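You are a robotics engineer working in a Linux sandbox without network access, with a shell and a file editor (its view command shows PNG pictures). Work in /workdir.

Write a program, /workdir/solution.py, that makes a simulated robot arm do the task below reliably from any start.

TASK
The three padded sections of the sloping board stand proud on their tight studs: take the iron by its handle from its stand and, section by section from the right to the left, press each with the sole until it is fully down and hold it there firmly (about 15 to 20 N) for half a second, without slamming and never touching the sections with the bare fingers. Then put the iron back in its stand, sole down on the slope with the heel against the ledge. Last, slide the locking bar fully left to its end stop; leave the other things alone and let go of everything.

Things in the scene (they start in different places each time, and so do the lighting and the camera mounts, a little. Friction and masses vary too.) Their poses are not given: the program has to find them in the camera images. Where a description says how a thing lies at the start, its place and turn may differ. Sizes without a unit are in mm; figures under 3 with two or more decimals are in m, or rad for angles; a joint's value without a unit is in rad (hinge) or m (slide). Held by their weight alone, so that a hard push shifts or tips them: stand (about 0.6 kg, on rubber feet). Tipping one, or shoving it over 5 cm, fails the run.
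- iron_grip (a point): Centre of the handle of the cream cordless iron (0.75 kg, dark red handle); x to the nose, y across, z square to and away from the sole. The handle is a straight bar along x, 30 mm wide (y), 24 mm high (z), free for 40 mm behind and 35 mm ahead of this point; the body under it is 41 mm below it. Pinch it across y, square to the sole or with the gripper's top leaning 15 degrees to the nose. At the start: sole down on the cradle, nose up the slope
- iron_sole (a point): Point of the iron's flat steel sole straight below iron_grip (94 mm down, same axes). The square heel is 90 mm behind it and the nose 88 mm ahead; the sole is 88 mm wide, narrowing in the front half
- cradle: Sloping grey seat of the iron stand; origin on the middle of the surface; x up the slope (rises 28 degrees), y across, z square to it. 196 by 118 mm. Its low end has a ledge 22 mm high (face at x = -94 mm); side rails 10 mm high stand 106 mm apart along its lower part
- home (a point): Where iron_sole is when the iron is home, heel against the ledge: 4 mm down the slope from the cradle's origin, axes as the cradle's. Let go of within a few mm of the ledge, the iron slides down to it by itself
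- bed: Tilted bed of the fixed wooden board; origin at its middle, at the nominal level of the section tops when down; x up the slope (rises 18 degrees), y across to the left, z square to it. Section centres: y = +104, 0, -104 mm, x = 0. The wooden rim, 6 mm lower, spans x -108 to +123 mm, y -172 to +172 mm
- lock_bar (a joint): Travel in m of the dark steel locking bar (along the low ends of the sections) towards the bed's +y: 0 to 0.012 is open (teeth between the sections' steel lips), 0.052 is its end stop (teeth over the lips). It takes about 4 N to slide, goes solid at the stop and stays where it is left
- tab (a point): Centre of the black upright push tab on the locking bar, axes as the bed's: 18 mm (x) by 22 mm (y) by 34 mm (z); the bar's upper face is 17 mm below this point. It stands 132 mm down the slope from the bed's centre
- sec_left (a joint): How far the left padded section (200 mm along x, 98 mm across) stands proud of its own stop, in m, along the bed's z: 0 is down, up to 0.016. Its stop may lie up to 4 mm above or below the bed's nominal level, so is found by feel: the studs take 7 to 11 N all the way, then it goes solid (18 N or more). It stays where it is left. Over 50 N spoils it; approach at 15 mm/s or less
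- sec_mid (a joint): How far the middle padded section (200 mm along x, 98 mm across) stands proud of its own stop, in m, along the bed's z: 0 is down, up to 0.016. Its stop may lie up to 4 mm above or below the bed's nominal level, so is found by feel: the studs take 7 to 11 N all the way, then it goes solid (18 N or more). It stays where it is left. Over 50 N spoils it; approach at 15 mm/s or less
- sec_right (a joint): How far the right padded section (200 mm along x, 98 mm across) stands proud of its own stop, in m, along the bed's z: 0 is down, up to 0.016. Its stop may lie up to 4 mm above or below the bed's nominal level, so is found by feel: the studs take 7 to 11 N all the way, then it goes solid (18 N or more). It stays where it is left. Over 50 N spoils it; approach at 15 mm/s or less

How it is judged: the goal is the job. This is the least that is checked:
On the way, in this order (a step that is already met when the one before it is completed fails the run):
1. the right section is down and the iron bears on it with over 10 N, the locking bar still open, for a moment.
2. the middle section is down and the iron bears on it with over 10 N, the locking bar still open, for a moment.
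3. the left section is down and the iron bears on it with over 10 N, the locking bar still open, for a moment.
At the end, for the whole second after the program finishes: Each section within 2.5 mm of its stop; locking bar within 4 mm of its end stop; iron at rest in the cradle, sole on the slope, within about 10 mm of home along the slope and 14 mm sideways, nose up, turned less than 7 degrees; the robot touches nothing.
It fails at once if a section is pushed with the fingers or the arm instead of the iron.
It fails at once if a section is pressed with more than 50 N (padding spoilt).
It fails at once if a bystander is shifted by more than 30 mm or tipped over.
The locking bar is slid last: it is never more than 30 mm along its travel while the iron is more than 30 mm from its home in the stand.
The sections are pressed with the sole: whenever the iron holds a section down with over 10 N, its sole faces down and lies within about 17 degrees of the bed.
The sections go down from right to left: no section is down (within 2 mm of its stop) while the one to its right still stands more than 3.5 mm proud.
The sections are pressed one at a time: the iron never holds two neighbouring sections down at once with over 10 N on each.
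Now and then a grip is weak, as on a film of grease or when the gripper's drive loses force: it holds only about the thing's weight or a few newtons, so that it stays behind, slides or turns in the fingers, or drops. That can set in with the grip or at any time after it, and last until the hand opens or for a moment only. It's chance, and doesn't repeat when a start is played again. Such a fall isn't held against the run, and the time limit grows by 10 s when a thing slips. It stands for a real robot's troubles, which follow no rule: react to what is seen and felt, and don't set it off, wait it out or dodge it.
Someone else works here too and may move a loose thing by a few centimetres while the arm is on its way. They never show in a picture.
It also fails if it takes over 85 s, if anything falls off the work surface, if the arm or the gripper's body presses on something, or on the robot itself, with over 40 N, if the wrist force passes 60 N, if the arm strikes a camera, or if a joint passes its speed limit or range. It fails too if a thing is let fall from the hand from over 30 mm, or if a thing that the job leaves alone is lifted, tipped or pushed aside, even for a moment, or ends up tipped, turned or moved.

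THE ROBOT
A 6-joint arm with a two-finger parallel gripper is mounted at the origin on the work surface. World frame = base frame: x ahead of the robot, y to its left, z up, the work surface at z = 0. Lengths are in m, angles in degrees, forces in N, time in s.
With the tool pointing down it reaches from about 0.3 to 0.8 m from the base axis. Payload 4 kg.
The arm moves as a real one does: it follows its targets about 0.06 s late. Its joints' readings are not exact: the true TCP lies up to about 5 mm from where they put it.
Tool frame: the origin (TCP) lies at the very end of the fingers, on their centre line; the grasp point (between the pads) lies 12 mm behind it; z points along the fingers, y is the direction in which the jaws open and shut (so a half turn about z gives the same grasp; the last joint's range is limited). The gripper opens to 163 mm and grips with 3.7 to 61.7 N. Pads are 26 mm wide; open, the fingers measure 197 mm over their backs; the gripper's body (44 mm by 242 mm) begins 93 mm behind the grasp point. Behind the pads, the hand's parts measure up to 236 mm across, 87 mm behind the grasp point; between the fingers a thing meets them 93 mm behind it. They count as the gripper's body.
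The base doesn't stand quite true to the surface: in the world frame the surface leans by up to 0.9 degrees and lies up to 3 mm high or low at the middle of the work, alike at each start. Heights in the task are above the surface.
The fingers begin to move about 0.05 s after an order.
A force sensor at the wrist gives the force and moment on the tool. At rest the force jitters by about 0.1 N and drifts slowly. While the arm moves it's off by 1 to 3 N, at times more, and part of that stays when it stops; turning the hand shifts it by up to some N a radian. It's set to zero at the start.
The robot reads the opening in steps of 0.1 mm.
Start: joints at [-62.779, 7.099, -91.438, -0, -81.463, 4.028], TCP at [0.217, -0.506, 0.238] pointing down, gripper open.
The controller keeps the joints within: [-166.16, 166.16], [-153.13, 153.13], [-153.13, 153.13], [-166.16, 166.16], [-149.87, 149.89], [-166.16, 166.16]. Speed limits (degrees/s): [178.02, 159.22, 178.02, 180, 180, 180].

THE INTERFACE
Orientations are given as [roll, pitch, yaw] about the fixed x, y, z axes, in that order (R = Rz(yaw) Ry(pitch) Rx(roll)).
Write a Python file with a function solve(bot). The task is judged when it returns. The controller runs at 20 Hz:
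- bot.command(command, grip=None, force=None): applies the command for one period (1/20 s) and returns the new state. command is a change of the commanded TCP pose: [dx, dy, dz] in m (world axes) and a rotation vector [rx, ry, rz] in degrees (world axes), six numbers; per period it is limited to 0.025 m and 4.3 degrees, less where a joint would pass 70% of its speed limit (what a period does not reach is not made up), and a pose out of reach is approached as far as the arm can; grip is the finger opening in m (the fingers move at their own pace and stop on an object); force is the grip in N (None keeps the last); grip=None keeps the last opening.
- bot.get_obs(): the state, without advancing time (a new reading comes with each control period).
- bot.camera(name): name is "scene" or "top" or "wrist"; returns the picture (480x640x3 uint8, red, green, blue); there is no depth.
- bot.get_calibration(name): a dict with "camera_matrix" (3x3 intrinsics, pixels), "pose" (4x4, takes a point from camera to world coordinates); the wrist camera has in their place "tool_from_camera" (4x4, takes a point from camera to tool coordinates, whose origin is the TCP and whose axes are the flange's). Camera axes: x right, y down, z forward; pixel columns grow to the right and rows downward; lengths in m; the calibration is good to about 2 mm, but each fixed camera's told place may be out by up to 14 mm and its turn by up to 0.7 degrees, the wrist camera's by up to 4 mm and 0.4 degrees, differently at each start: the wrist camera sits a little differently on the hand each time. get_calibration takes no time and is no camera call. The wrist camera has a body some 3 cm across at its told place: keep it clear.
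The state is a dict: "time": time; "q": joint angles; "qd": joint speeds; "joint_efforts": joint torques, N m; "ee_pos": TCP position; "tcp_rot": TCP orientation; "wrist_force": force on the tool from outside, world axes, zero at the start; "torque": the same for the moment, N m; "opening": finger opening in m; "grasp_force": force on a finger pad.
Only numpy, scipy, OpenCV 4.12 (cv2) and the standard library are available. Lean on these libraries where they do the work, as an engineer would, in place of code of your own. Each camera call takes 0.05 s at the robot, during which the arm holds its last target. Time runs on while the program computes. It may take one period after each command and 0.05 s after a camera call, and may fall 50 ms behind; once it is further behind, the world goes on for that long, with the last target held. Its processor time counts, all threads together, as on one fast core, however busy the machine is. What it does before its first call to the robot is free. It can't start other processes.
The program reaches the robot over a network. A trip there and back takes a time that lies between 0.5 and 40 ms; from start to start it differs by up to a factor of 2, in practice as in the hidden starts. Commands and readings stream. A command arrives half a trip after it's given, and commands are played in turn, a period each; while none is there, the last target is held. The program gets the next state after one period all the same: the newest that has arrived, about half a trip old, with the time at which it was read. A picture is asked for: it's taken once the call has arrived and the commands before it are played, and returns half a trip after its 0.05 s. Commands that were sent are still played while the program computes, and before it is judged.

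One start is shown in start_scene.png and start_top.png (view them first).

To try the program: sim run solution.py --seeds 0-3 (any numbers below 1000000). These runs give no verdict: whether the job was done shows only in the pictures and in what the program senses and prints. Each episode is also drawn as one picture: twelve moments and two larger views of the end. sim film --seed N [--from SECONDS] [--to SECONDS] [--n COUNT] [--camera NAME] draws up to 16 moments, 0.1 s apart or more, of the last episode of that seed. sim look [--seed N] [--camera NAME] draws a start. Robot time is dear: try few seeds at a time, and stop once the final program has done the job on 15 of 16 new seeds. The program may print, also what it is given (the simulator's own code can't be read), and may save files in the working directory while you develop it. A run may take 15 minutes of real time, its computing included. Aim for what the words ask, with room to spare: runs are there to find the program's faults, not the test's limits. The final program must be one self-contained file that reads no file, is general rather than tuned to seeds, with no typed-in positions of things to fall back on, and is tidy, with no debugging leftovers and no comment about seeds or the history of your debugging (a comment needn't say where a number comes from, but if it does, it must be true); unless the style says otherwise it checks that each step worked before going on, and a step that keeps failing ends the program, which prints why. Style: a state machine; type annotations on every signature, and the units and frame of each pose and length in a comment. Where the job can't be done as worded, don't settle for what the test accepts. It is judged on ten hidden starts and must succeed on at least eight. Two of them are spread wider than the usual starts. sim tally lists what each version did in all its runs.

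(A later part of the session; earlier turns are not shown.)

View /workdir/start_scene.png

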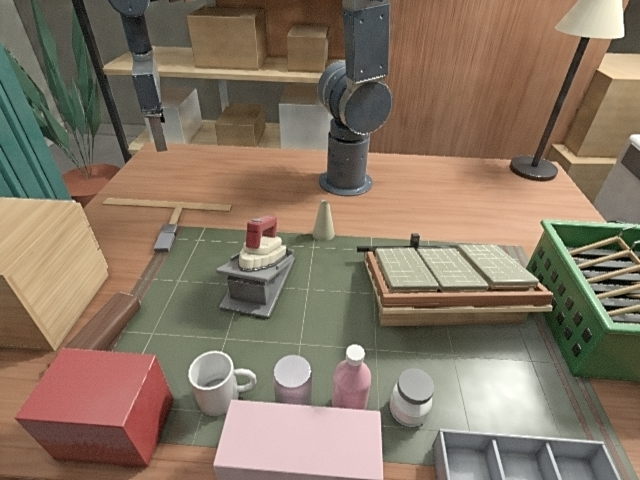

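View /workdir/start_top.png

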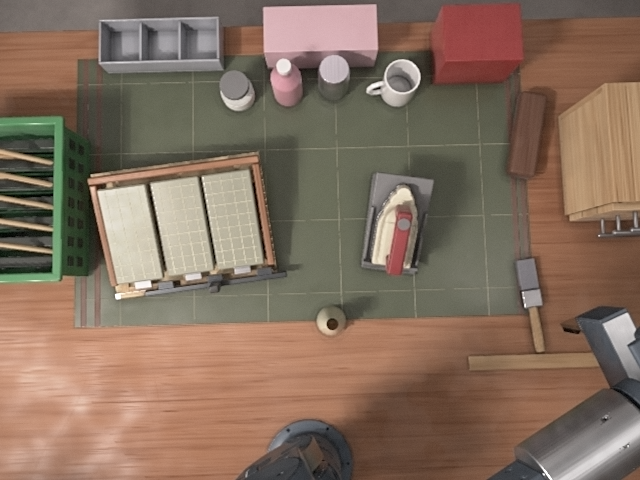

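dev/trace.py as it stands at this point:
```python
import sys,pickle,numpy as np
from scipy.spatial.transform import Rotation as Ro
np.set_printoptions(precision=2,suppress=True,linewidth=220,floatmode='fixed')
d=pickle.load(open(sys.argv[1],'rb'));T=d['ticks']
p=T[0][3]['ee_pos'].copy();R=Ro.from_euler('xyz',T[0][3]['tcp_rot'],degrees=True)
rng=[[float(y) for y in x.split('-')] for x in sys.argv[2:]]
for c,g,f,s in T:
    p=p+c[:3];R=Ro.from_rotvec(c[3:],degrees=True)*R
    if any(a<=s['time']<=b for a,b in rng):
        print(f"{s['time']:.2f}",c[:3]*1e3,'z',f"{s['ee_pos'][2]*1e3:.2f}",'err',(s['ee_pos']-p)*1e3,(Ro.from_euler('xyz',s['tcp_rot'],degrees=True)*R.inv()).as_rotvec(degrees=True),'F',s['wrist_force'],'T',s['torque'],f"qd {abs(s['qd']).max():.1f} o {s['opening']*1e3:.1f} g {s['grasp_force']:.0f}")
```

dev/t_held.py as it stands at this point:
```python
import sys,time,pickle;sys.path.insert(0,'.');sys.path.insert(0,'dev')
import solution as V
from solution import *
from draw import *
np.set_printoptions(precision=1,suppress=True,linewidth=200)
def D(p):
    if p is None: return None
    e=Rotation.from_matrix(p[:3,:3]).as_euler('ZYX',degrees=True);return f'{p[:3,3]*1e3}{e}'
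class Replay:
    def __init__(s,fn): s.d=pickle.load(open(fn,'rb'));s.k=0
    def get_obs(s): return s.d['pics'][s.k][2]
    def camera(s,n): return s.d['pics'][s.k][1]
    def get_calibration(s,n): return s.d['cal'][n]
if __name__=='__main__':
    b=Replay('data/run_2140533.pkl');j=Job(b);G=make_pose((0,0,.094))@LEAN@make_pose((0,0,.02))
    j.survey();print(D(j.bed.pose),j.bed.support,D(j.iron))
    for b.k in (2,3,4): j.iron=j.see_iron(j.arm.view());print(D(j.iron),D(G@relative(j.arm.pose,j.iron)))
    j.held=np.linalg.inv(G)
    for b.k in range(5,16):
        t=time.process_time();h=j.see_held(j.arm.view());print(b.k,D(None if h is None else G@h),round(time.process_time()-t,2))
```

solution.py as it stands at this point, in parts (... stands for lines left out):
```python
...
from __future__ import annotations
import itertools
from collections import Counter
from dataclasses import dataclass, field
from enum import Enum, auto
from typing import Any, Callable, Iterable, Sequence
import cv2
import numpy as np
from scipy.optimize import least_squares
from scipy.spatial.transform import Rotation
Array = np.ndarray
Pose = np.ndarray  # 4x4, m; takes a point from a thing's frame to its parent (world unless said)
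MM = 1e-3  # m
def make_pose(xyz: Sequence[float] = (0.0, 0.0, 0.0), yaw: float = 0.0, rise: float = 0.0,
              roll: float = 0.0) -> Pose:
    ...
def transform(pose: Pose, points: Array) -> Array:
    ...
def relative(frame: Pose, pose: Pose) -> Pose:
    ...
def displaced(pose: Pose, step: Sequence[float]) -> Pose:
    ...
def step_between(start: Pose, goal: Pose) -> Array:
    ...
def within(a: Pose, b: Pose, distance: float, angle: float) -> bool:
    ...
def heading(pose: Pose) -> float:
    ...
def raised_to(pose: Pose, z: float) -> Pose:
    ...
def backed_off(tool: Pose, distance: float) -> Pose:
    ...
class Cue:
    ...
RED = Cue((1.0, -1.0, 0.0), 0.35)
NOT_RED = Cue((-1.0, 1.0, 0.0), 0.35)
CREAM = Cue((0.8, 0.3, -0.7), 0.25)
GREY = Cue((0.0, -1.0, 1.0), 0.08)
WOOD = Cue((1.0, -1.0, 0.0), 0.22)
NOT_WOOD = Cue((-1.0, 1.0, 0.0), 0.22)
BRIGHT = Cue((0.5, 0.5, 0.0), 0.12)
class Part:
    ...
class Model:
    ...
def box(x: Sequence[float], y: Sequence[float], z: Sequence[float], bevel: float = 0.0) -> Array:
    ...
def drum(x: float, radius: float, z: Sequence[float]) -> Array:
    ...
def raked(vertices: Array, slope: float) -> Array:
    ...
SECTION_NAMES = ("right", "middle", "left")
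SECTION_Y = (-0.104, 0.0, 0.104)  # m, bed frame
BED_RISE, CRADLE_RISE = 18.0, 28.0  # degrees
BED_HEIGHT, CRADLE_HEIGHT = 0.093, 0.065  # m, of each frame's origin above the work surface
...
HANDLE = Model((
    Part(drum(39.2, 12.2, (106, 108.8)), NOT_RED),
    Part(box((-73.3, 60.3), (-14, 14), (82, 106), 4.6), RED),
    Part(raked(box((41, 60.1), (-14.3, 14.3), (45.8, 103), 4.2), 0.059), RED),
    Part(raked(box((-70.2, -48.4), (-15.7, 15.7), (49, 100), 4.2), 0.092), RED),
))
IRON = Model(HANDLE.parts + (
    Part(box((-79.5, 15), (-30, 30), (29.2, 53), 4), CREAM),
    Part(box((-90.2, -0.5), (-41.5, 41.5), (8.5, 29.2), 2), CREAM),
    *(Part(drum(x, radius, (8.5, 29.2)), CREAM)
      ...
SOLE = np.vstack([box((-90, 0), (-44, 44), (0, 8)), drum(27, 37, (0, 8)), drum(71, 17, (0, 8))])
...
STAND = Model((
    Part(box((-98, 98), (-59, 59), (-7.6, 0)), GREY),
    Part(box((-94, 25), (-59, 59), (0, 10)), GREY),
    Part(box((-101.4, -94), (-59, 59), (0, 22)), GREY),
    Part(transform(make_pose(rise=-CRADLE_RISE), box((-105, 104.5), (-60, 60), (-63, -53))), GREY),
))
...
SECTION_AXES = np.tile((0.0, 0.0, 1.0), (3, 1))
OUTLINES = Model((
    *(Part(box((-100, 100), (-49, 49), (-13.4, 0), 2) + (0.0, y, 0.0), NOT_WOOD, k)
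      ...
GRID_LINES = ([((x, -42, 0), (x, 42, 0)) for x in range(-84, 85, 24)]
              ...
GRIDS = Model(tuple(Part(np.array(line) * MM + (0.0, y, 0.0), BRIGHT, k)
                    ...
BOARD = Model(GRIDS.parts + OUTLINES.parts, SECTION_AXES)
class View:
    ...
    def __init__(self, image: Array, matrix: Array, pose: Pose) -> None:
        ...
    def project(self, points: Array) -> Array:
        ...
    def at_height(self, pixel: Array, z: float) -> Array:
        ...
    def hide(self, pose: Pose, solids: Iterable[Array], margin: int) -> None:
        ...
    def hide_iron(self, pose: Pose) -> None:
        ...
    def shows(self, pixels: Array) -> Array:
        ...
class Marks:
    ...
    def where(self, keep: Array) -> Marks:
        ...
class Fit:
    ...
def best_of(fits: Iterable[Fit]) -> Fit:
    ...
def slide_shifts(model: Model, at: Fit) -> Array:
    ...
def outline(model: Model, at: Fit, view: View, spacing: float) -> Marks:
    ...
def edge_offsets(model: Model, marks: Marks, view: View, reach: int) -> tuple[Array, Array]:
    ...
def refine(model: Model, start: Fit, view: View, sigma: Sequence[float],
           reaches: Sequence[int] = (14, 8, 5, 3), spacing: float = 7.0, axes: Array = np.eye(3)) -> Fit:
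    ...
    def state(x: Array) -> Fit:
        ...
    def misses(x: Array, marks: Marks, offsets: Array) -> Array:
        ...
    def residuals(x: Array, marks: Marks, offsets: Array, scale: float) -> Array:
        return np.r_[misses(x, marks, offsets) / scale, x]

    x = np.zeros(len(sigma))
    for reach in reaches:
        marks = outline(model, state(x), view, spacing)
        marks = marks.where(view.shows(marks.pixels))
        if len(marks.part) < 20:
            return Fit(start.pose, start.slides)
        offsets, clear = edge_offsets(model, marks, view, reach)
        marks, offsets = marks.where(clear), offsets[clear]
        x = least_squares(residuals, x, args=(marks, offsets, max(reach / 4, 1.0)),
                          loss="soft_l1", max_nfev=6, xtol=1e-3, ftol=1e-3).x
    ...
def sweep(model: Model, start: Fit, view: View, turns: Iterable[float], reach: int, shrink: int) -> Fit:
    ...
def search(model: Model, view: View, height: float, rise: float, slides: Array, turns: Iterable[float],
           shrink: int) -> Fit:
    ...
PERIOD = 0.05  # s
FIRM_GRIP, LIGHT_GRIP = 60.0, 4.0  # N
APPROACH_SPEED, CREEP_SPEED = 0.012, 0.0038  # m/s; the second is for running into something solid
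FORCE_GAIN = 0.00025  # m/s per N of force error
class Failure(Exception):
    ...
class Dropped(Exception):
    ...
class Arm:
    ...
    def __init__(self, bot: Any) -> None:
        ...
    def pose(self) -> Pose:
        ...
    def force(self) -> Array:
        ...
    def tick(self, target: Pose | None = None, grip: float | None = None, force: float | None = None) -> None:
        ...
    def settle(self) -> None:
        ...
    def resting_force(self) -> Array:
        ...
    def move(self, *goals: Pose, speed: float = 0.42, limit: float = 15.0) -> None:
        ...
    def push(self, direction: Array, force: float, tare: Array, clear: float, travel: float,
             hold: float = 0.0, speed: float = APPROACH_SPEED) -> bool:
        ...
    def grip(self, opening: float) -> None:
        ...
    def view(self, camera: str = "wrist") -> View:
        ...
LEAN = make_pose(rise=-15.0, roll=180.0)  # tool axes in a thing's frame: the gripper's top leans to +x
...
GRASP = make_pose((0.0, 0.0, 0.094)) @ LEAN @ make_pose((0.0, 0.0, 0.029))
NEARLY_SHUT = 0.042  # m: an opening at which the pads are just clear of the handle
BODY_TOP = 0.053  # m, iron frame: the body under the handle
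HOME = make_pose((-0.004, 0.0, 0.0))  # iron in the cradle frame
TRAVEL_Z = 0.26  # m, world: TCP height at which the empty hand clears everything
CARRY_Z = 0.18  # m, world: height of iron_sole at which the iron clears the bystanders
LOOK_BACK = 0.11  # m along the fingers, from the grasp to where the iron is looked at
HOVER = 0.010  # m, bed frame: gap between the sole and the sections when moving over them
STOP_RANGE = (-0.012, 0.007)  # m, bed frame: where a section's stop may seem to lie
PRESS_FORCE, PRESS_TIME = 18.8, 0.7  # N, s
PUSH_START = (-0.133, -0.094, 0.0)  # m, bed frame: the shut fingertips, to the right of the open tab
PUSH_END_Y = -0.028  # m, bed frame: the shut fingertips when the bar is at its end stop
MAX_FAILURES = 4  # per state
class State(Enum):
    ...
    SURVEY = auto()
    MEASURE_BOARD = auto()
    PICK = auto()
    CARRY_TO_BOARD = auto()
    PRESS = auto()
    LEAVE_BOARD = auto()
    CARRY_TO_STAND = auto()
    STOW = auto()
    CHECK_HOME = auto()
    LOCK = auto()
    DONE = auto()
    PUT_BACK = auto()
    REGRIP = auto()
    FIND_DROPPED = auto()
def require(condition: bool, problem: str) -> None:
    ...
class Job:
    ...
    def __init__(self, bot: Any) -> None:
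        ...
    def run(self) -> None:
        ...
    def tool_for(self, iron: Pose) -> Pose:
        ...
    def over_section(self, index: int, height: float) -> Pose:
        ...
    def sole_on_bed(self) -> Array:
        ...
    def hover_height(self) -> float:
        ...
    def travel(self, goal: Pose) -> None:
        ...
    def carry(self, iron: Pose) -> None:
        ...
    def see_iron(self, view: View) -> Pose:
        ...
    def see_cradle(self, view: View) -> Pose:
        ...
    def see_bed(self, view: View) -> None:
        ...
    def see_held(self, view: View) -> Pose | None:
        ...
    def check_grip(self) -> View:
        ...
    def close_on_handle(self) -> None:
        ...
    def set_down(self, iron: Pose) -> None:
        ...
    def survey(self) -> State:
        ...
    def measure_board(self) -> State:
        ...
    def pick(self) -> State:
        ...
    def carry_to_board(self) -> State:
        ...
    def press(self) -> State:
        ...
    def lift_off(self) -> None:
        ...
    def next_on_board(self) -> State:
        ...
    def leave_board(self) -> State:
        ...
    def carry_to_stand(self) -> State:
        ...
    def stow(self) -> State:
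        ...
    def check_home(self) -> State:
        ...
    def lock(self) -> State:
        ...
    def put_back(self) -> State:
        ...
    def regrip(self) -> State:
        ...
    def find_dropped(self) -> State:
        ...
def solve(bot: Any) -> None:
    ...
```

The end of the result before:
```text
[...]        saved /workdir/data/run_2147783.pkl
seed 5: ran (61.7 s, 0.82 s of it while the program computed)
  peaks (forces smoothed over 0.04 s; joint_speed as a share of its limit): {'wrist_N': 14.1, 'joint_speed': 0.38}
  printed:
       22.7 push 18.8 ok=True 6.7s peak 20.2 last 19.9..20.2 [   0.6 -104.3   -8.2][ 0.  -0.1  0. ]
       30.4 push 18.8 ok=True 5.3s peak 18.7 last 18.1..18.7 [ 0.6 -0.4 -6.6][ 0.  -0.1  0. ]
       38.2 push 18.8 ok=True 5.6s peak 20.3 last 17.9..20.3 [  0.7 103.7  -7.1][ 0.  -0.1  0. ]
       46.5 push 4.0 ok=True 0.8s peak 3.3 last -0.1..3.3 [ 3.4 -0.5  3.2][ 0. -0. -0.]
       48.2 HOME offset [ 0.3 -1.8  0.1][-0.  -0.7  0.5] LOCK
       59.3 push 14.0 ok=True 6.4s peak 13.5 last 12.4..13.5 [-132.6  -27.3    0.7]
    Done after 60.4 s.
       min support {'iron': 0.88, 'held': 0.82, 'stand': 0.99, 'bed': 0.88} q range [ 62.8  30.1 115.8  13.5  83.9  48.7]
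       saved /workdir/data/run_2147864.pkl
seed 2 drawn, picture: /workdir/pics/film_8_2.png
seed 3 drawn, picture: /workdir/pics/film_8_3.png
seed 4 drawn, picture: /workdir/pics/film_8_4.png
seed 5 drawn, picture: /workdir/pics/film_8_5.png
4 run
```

```bash
cd /workdir; python3 dev/plot.py data/run_2147783.pkl 39 50; python3 dev/trace.py data/run_2147783.pkl 42.3-43.1; cp m1.png m3.png; python3 dev/plot.py data/run_2147864.pkl; sim film --seed 4 --from 42 --to 43.5 --n 8 --camera wrist
```

View /workdir/m3.png

View /workdir/m2.png

View /workdir/m1.png

```text
42.30 [ 0.16  0.12 -5.56] z 116.14 err [ 3.93 -0.19 13.64] [ 0.06 -0.69 -0.00] F [ 0.99 -0.69  1.75] T [-0.01 -0.03  0.01] qd 11.8 o 0.5 g 0
42.35 [ 0.18  0.14 -6.53] z 111.37 err [ 4.16 -0.26 15.40] [ 0.06 -0.70 -0.01] F [0.58 0.23 0.96] T [-0.02 -0.01  0.01] qd 14.9 o 0.5 g 0
42.40 [ 0.20  0.16 -7.18] z 104.50 err [ 3.41 -0.47 15.71] [ 0.05 -0.59 -0.03] F [1.45 0.44 0.81] T [-0.01 -0.01  0.01] qd 17.5 o 0.5 g 0
42.45 [ 0.21  0.16 -7.47] z 96.36 err [ 2.21 -0.75 15.04] [ 0.03 -0.41 -0.05] F [ 1.14  0.18 -0.04] T [-0.03  0.02  0.01] qd 19.3 o 0.5 g 0
42.50 [ 0.21  0.16 -7.37] z 87.94 err [ 1.19 -1.01 13.99] [ 0.01 -0.26 -0.07] F [-0.11  0.22  0.30] T [-0.02  0.02  0.01] qd 20.6 o 0.5 g 0
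42.55 [ 0.19  0.15 -6.89] z 79.79 err [ 0.59 -1.19 12.72] [ 0.00 -0.16 -0.09] F [ 1.07 -0.70 -0.76] T [-0.02  0.01  0.01] qd 20.6 o 0.5 g 0
42.60 [ 0.17  0.13 -6.07] z 72.13 err [ 0.26 -1.31 11.14] [-0.00 -0.10 -0.11] F [ 0.48 -2.09 -0.90] T [-0.03  0.00  0.02] qd 19.5 o 0.5 g 0
42.65 [ 0.14  0.11 -4.98] z 65.16 err [ 0.02 -1.41  9.15] [-0.01 -0.04 -0.13] F [ 2.36 -0.90 -0.27] T [-0.02  0.01  0.02] qd 17.3 o 0.5 g 0
42.70 [ 0.11  0.08 -3.72] z 59.11 err [-0.22 -1.48  6.82] [-0.01  0.01 -0.15] F [ 2.11 -0.46  0.49] T [-0.01  0.00  0.01] qd 14.3 o 0.5 g 0
42.75 [ 0.07  0.05 -2.42] z 54.25 err [-0.47 -1.54  4.38] [-0.01  0.07 -0.16] F [ 1.61 -1.03 -0.22] T [-0.03 -0.01  0.02] qd 10.9 o 0.5 g 0
42.80 [ 0.03  0.03 -1.24] z 50.81 err [-0.65 -1.45  2.18] [-0.02  0.10 -0.15] F [ 1.56 -1.36 -0.61] T [-0.02  0.00  0.01] qd 7.2 o 0.5 g 0
42.85 [ 0.01  0.01 -0.37] z 48.90 err [-0.63 -1.29  0.64] [-0.02  0.10 -0.14] F [ 0.70 -1.84  5.87] T [-0.35  0.11 -0.01] qd 3.2 o 0.5 g 3
42.90 [ 0.00  0.00 -0.02] z 48.67 err [-0.55 -1.14  0.41] [-0.02  0.10 -0.12] F [-3.41 -2.83 20.44] T [-0.61  0.67 -0.04] qd 0.3 o 0.5 g 10
42.95 [-0.55 -1.14  0.41] z 48.67 err [0.02 0.07 0.00] [ 0.00 -0.01  0.01] F [-3.57 -2.78 20.14] T [-0.59  0.69 -0.04] qd 0.1 o 0.5 g 10
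43.00 [0.00 0.00 0.00] z 48.73 err [0.04 0.08 0.07] [ 0.00 -0.01  0.01] F [-3.54 -2.76 16.27] T [-0.57  0.76 -0.04] qd 0.5 o 0.5 g 8
43.05 [0.00 0.00 0.00] z 48.83 err [0.05 0.08 0.17] [ 0.01 -0.03  0.01] F [-3.27 -2.60 11.07] T [-0.56  0.84 -0.05] qd 0.3 o 0.5 g 6
43.10 [0.00 0.00 0.00] z 48.87 err [0.06 0.09 0.20] [ 0.01 -0.03  0.01] F [-3.33 -2.77  9.42] T [-0.54  0.86 -0.04] qd 0.0 o 0.5 g 5
picture: /workdir/pics/part_0_4.png
```

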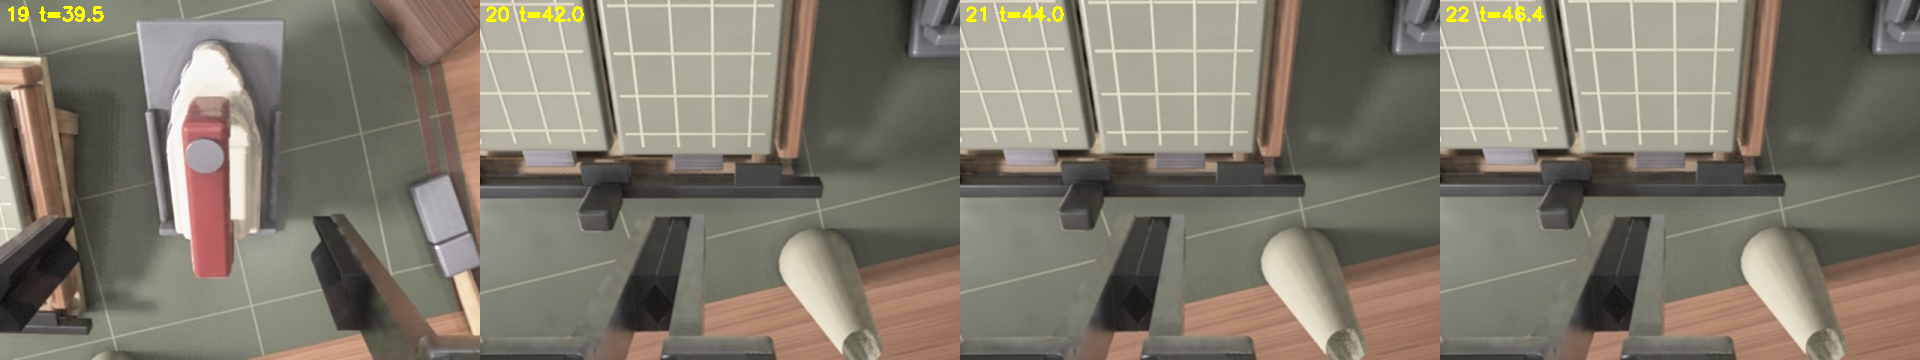

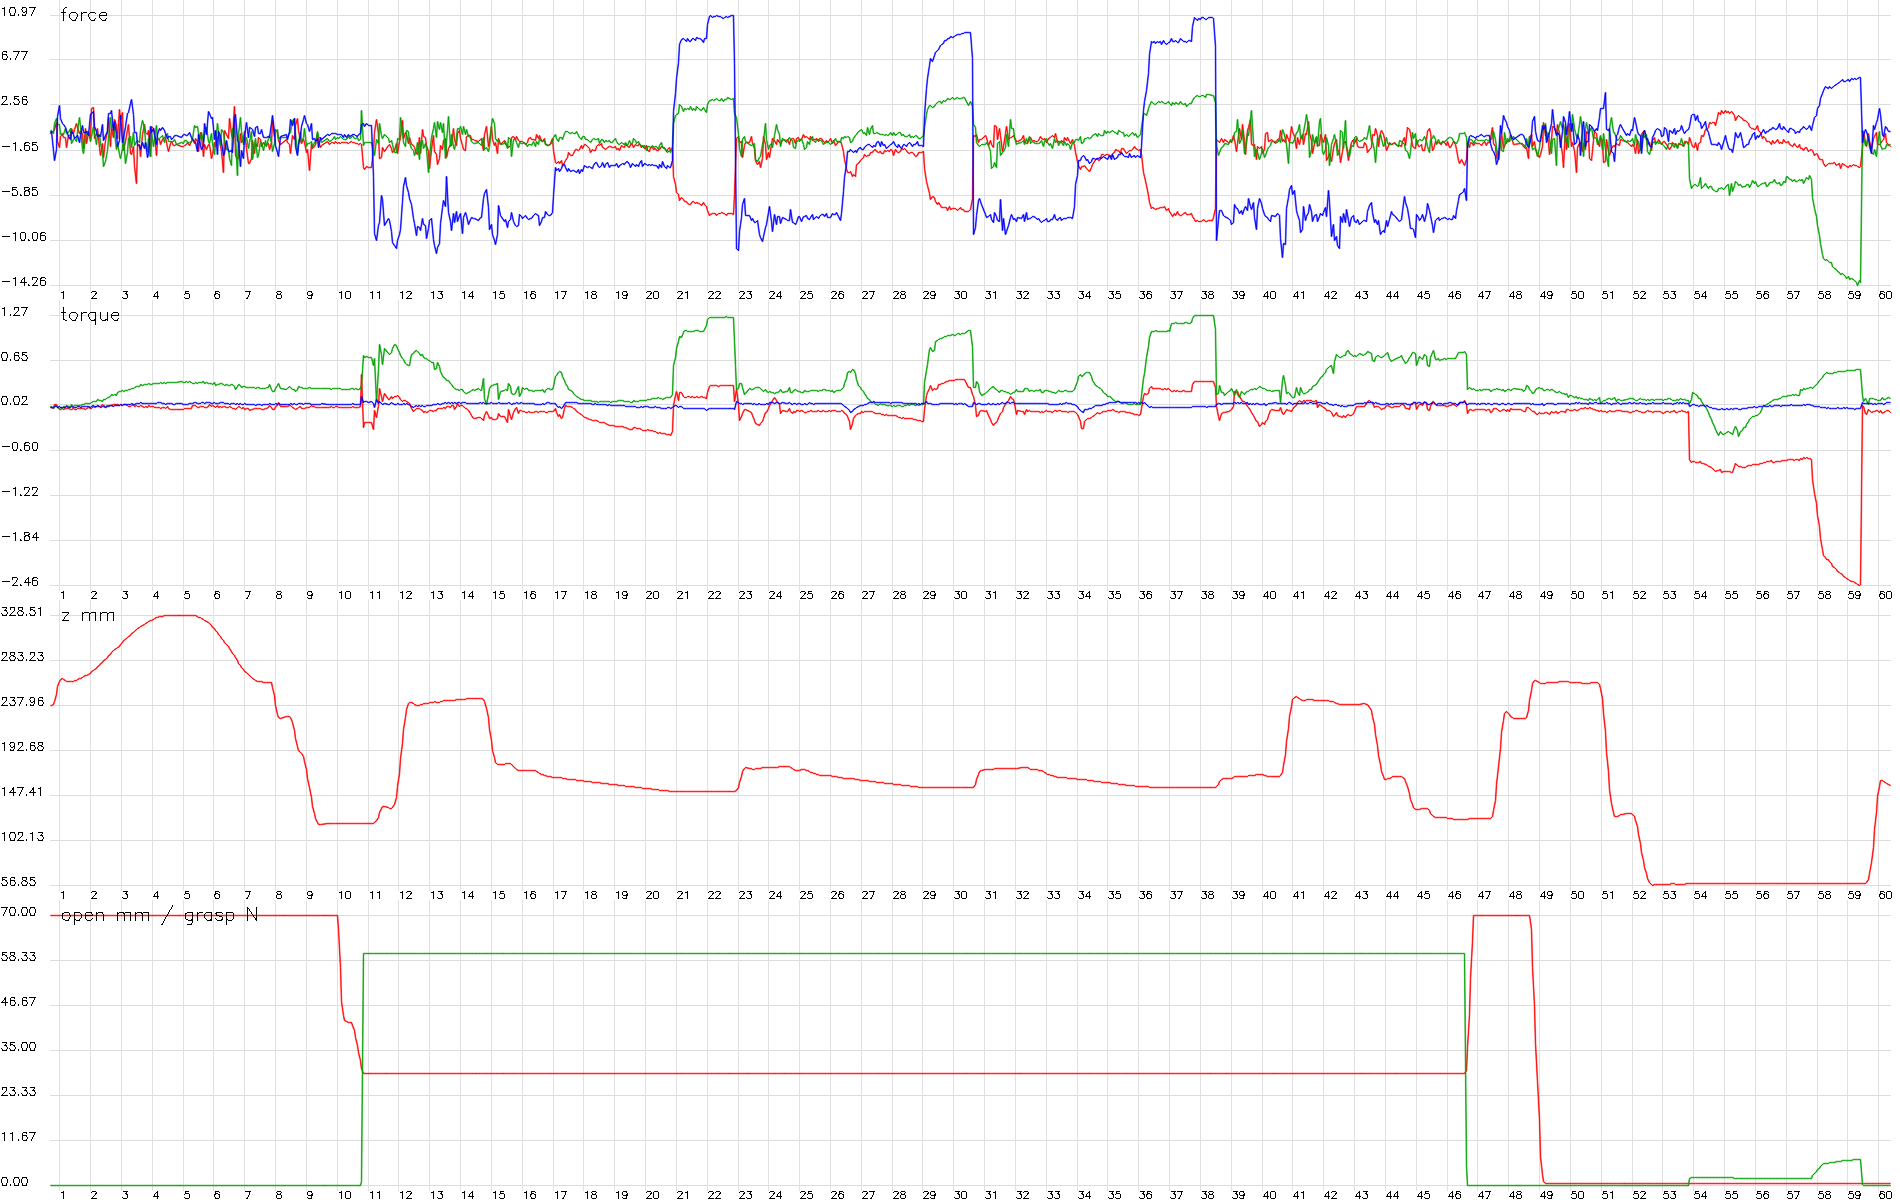

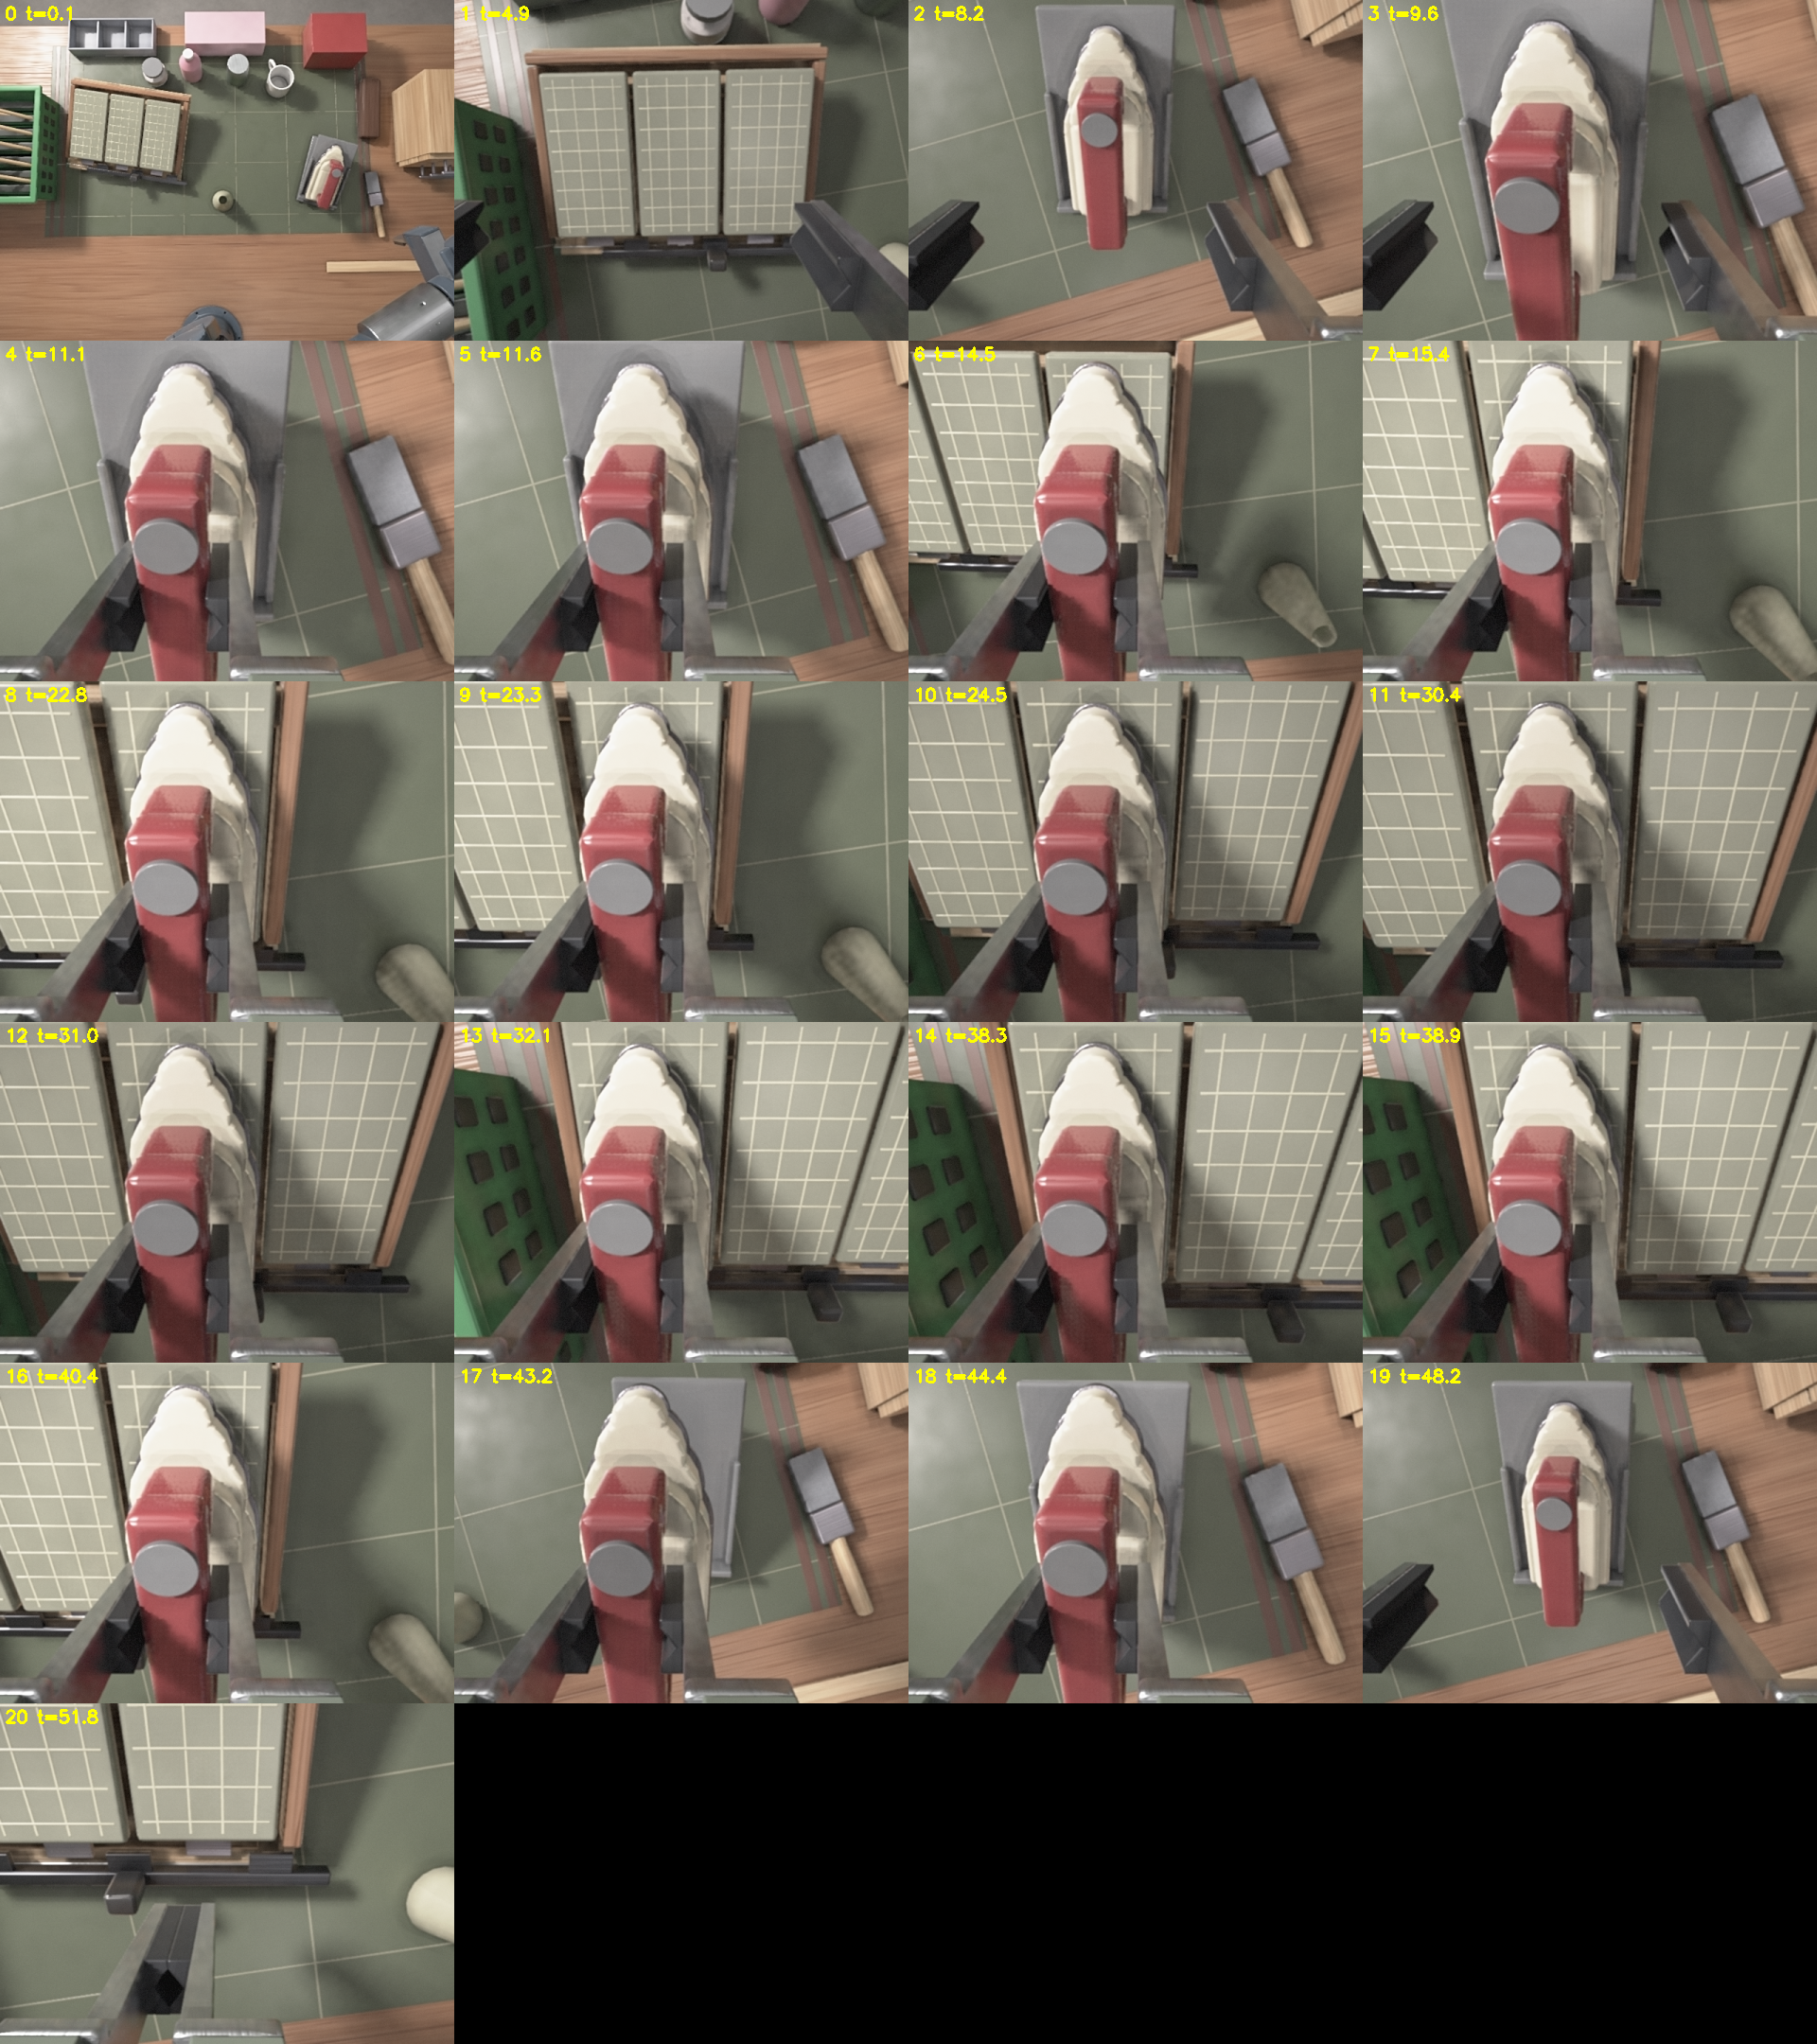

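```bash
cd /workdir; cat > dev/t_tab.py <<'E'
import sys;sys.path.insert(0,'dev')
from t_held import *
DARK=Cue((-0.15,-1.15,1.0),0.15)
BAR=Model((Part(box((-9,9),(-11,11),(-17,17),3),DARK),Part(box((-5,5),(-150,150),(-27,-17),1),DARK),Part(box((0,20),(-15,15),(-17,-13),0),DARK)))
ims=[]
for n in (2146979,2147784,2147759,2147783,2147864):
    b=Replay(f'data/run_{n}.pkl');j=Job(b);j.survey();j.travel=lambda g:None;b.k=1;j.measure_board();v1=j.arm.view();bed1=j.bed
    b.k=20;v=j.arm.view();j.bed.slides[:]=0 if n!=2147864 else -.006;j.see_bed(v)
    for vv,bed,k in ((v1,bed1,1),(v,j.bed,20)):
        f=best_of(refine(BAR,Fit(bed.pose@make_pose((-.132,y,.007))),vv,(.001,.006,.005,.1,.1,.1),(10,6,3),3.,bed.pose[:3,:3]) for y in (-.052,-.046,-.04))
        print(n,k,'bedz',round(bed.pose[2,3]*1e3,1),D(relative(bed.pose,f.pose)),round(f.support,2),'tab z world',round(f.pose[2,3]*1e3,1))
        c=vv.project(f.pose[None,:3,3])[0].astype(int)
        ims.append(draw(V,b.d['pics'][k][1],[(BAR,f,vv)],3,(c[0]-64,c[1]-60,128,110)))
sheet(ims[::2]+ims[1::2],5,'m1.png')
E
OPENBLAS_NUM_THREADS=1 python3 dev/t_tab.py
```

View /workdir/m1.png

```text
2146979 1 bedz 89.3 [-132.5  -47.5    9.9][-4.5 -0.  -0.1] 0.54 tab z world 59.5
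2146979 20 bedz 89.6 [-147.6  -40.7  -25.8][-0.1 -0.1 -0. ] 0.51 tab z world 20.8
2147784 1 bedz 90.9 [-131.9  -44.8   11.1][-0.2  0.  -0.1] 0.71 tab z world 61.6
2147784 20 bedz 92.0 [-104.8  -62.3   52.2][-0.1 -0.1 -0. ] 0.64 tab z world 109.9
2147759 1 bedz 91.9 [-131.5  -45.    13.5][ 0.3 -0.   0. ] 0.78 tab z world 64.9
2147759 20 bedz 92.9 [-102.5  -64.6   57. ][-0.1 -0.1  0. ] 0.58 tab z world 115.9
2147783 1 bedz 87.5 [-131.7  -41.6   13.1][0.1 0.  0. ] 0.76 tab z world 60.6
2147783 20 bedz 88.1 [-132.   -41.4   12.5][-0.2  0.1  0. ] 0.51 tab z world 60.3
2147864 1 bedz 97.3 [-133.1  -47.9    5.1][-0.   0.  -0.1] 0.53 tab z world 60.2
2147864 20 bedz 97.2 [-131.8  -46.9    6.6][-0.2 -0.4  0.1] 0.54 tab z world 62.9
```

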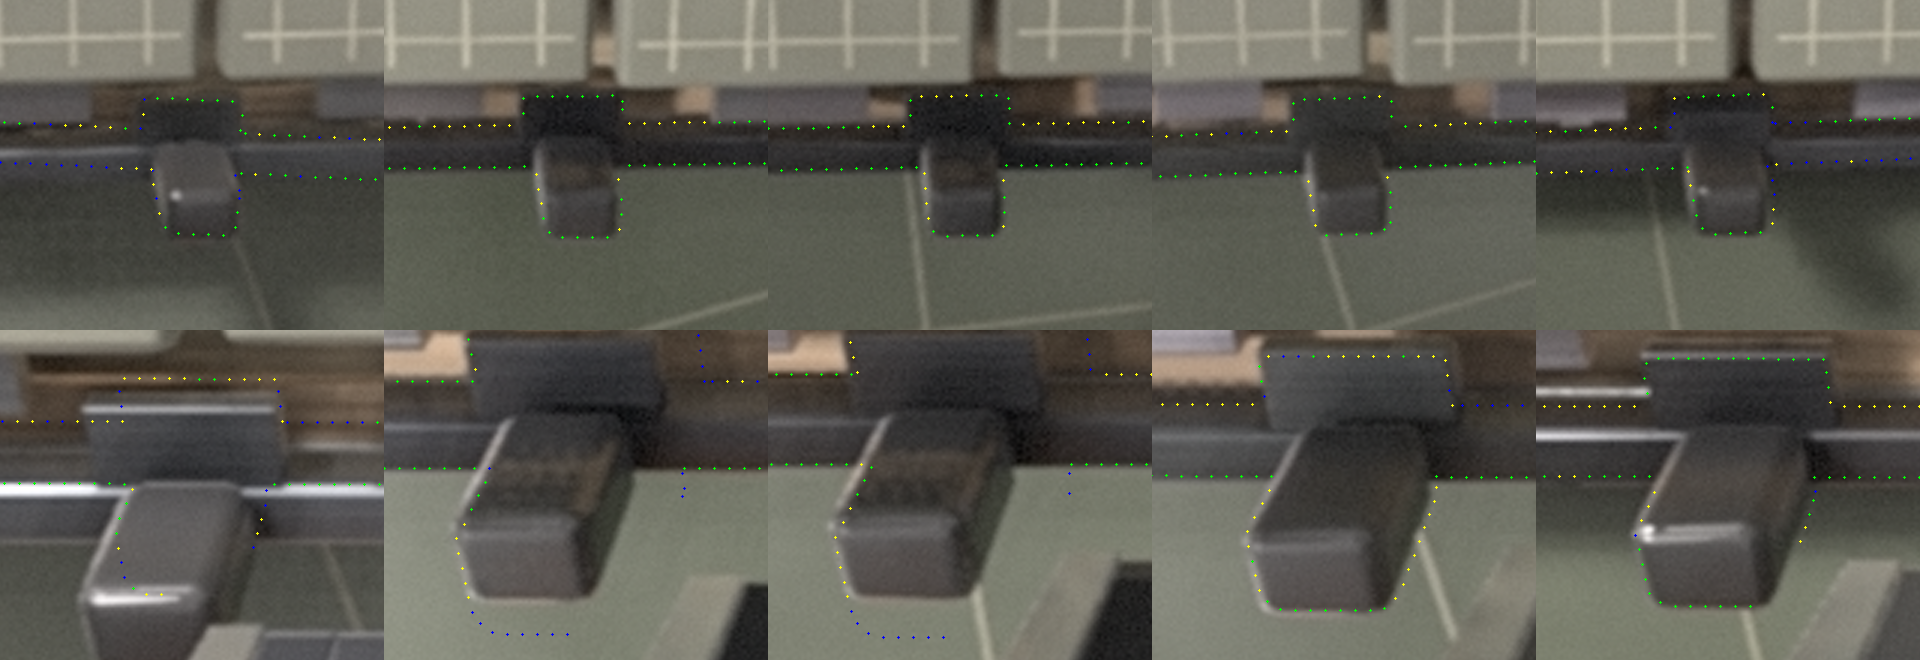

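```bash
cd /workdir; python3 - <<'E'
s=open('solution.py').read()
s=s.replace("        return np.r_[misses(x, marks, offsets) / scale, x]","        return np.r_[np.arcsinh(misses(x, marks, offsets) / scale), x]  # arcsinh tames stray edges")
s=s.replace('''                          loss="soft_l1", max_nfev=6,''','''                          max_nfev=6,''')
open('solution.py','w').write(s)
s=open('dev/t_tab.py').read()
s=s.replace("Cue((-0.15,-1.15,1.0),0.15)","Cue((-0.03,-1.03,1.0),0.09)")
s=s.replace("(-17,17),3),DARK),Part(box((-5,5),(-150,150),(-27,-17),1),DARK),Part(box((0,20),(-15,15),(-17,-13),0),DARK)","(-17,17),2),DARK),Part(box((-5,5),(-60,60),(-29,-17),1),DARK),Part(box((0,21),(-16,16),(-22,-17),0),DARK)")
s=s.replace("(-.132,y,.007))),vv,(.001,.006,.005,.1,.1,.1),(10,6,3),3.,bed.pose[:3,:3]) for y in (-.052,-.046,-.04))","(-.132,y,z))),vv,(.0003,.004,.004,.1,.1,.1),(8,5,3),3.,bed.pose[:3,:3]) for y in (-.05,-.042) for z in (.006,.011,.016))")
s=s.replace("(c[0]-64,c[1]-60,128,110)","(c[0]-64,c[1]-70,128,125)")
open('dev/t_tab.py','w').write(s)
E
OPENBLAS_NUM_THREADS=1 python3 dev/t_tab.py; OPENBLAS_NUM_THREADS=1 python3 dev/t_held.py
```

View /workdir/m1.png

```text
2146979 1 bedz 89.3 [-132.3  -46.6   16.8][ 0.  0. -0.] 0.7 tab z world 66.1
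2146979 20 bedz 89.6 [-131.6  -47.7   15.6][0.1 0.  0.1] 0.53 tab z world 65.2
2147784 1 bedz 90.9 [-132.3  -43.6   11.3][ 0.  0. -0.] 0.58 tab z world 61.6
2147784 20 bedz 92.2 [-132.2  -44.6   10.3][ 0.1 -0.   0.1] 0.55 tab z world 62.0
2147759 1 bedz 91.8 [-132.3  -44.3   13.7][ 0.  0. -0.] 0.62 tab z world 64.7
2147759 20 bedz 93.5 [-132.1  -45.2   12. ][ 0. -0.  0.] 0.69 tab z world 64.8
2147783 1 bedz 87.5 [-132.3  -41.1   13.1][0.1 0.  0. ] 0.59 tab z world 60.4
2147783 20 bedz 88.5 [-132.4  -41.8   11.7][0.1 0.  0.1] 0.47 tab z world 59.9
2147864 1 bedz 87.5 [-132.3  -45.5   19.8][-0.  0. -0.] 0.61 tab z world 66.4
2147864 20 bedz 93.5 [-132.6  -46.7    9. ][0.2 0.  0.1] 0.51 tab z world 62.2
[561.9 126.   93. ][-16. -18.   0.] 0.5077077746391296 [ 511.6 -282.1   65. ][  0. -28.   0.]
[ 503.5 -277.4   64.6][  0.7 -27.6   1.1] [ -40.8    4.3 -121.3][0.7 0.4 1.5]
[ 503.6 -278.3   63.8][  0.8 -27.6   1. ] [-19.   -0.6 -67.3][-0.   1.1 -0.3]
[ 503.6 -279.3   63.5][  0.8 -27.6   0.8] [-0.6 -1.2  0.3][-0.1  1.  -0.4]
5 [-0.3 -1.2  0.2][-0.   0.8 -0.3] 0.02
6 [-0.8 -1.3  0. ][ 0.   1.1 -0.4] 0.02
7 [-1.  -0.9 -1.2][-0.3  0.7 -0.4] 0.02
8 [ 0.2 -0.8 -0.8][-0.2  0.1 -0.2] 0.02
9 [-0.9 -1.1 -0.6][-0.2  0.8 -0.4] 0.01
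10 [ 2.1 -0.7 -0.5][-0.1 -1.1 -0.1] 0.02
11 None 0.19
12 None 0.18
13 [-32.    7.2 -10.9][ 3.7 -9.2 -0.9] 0.18
14 [-33.5  -2.2   1.1][ 2.6 -1.5  0.3] 0.17
15 [-33.   -2.1   1. ][ 2.5 -1.8  0.5] 0.17
```

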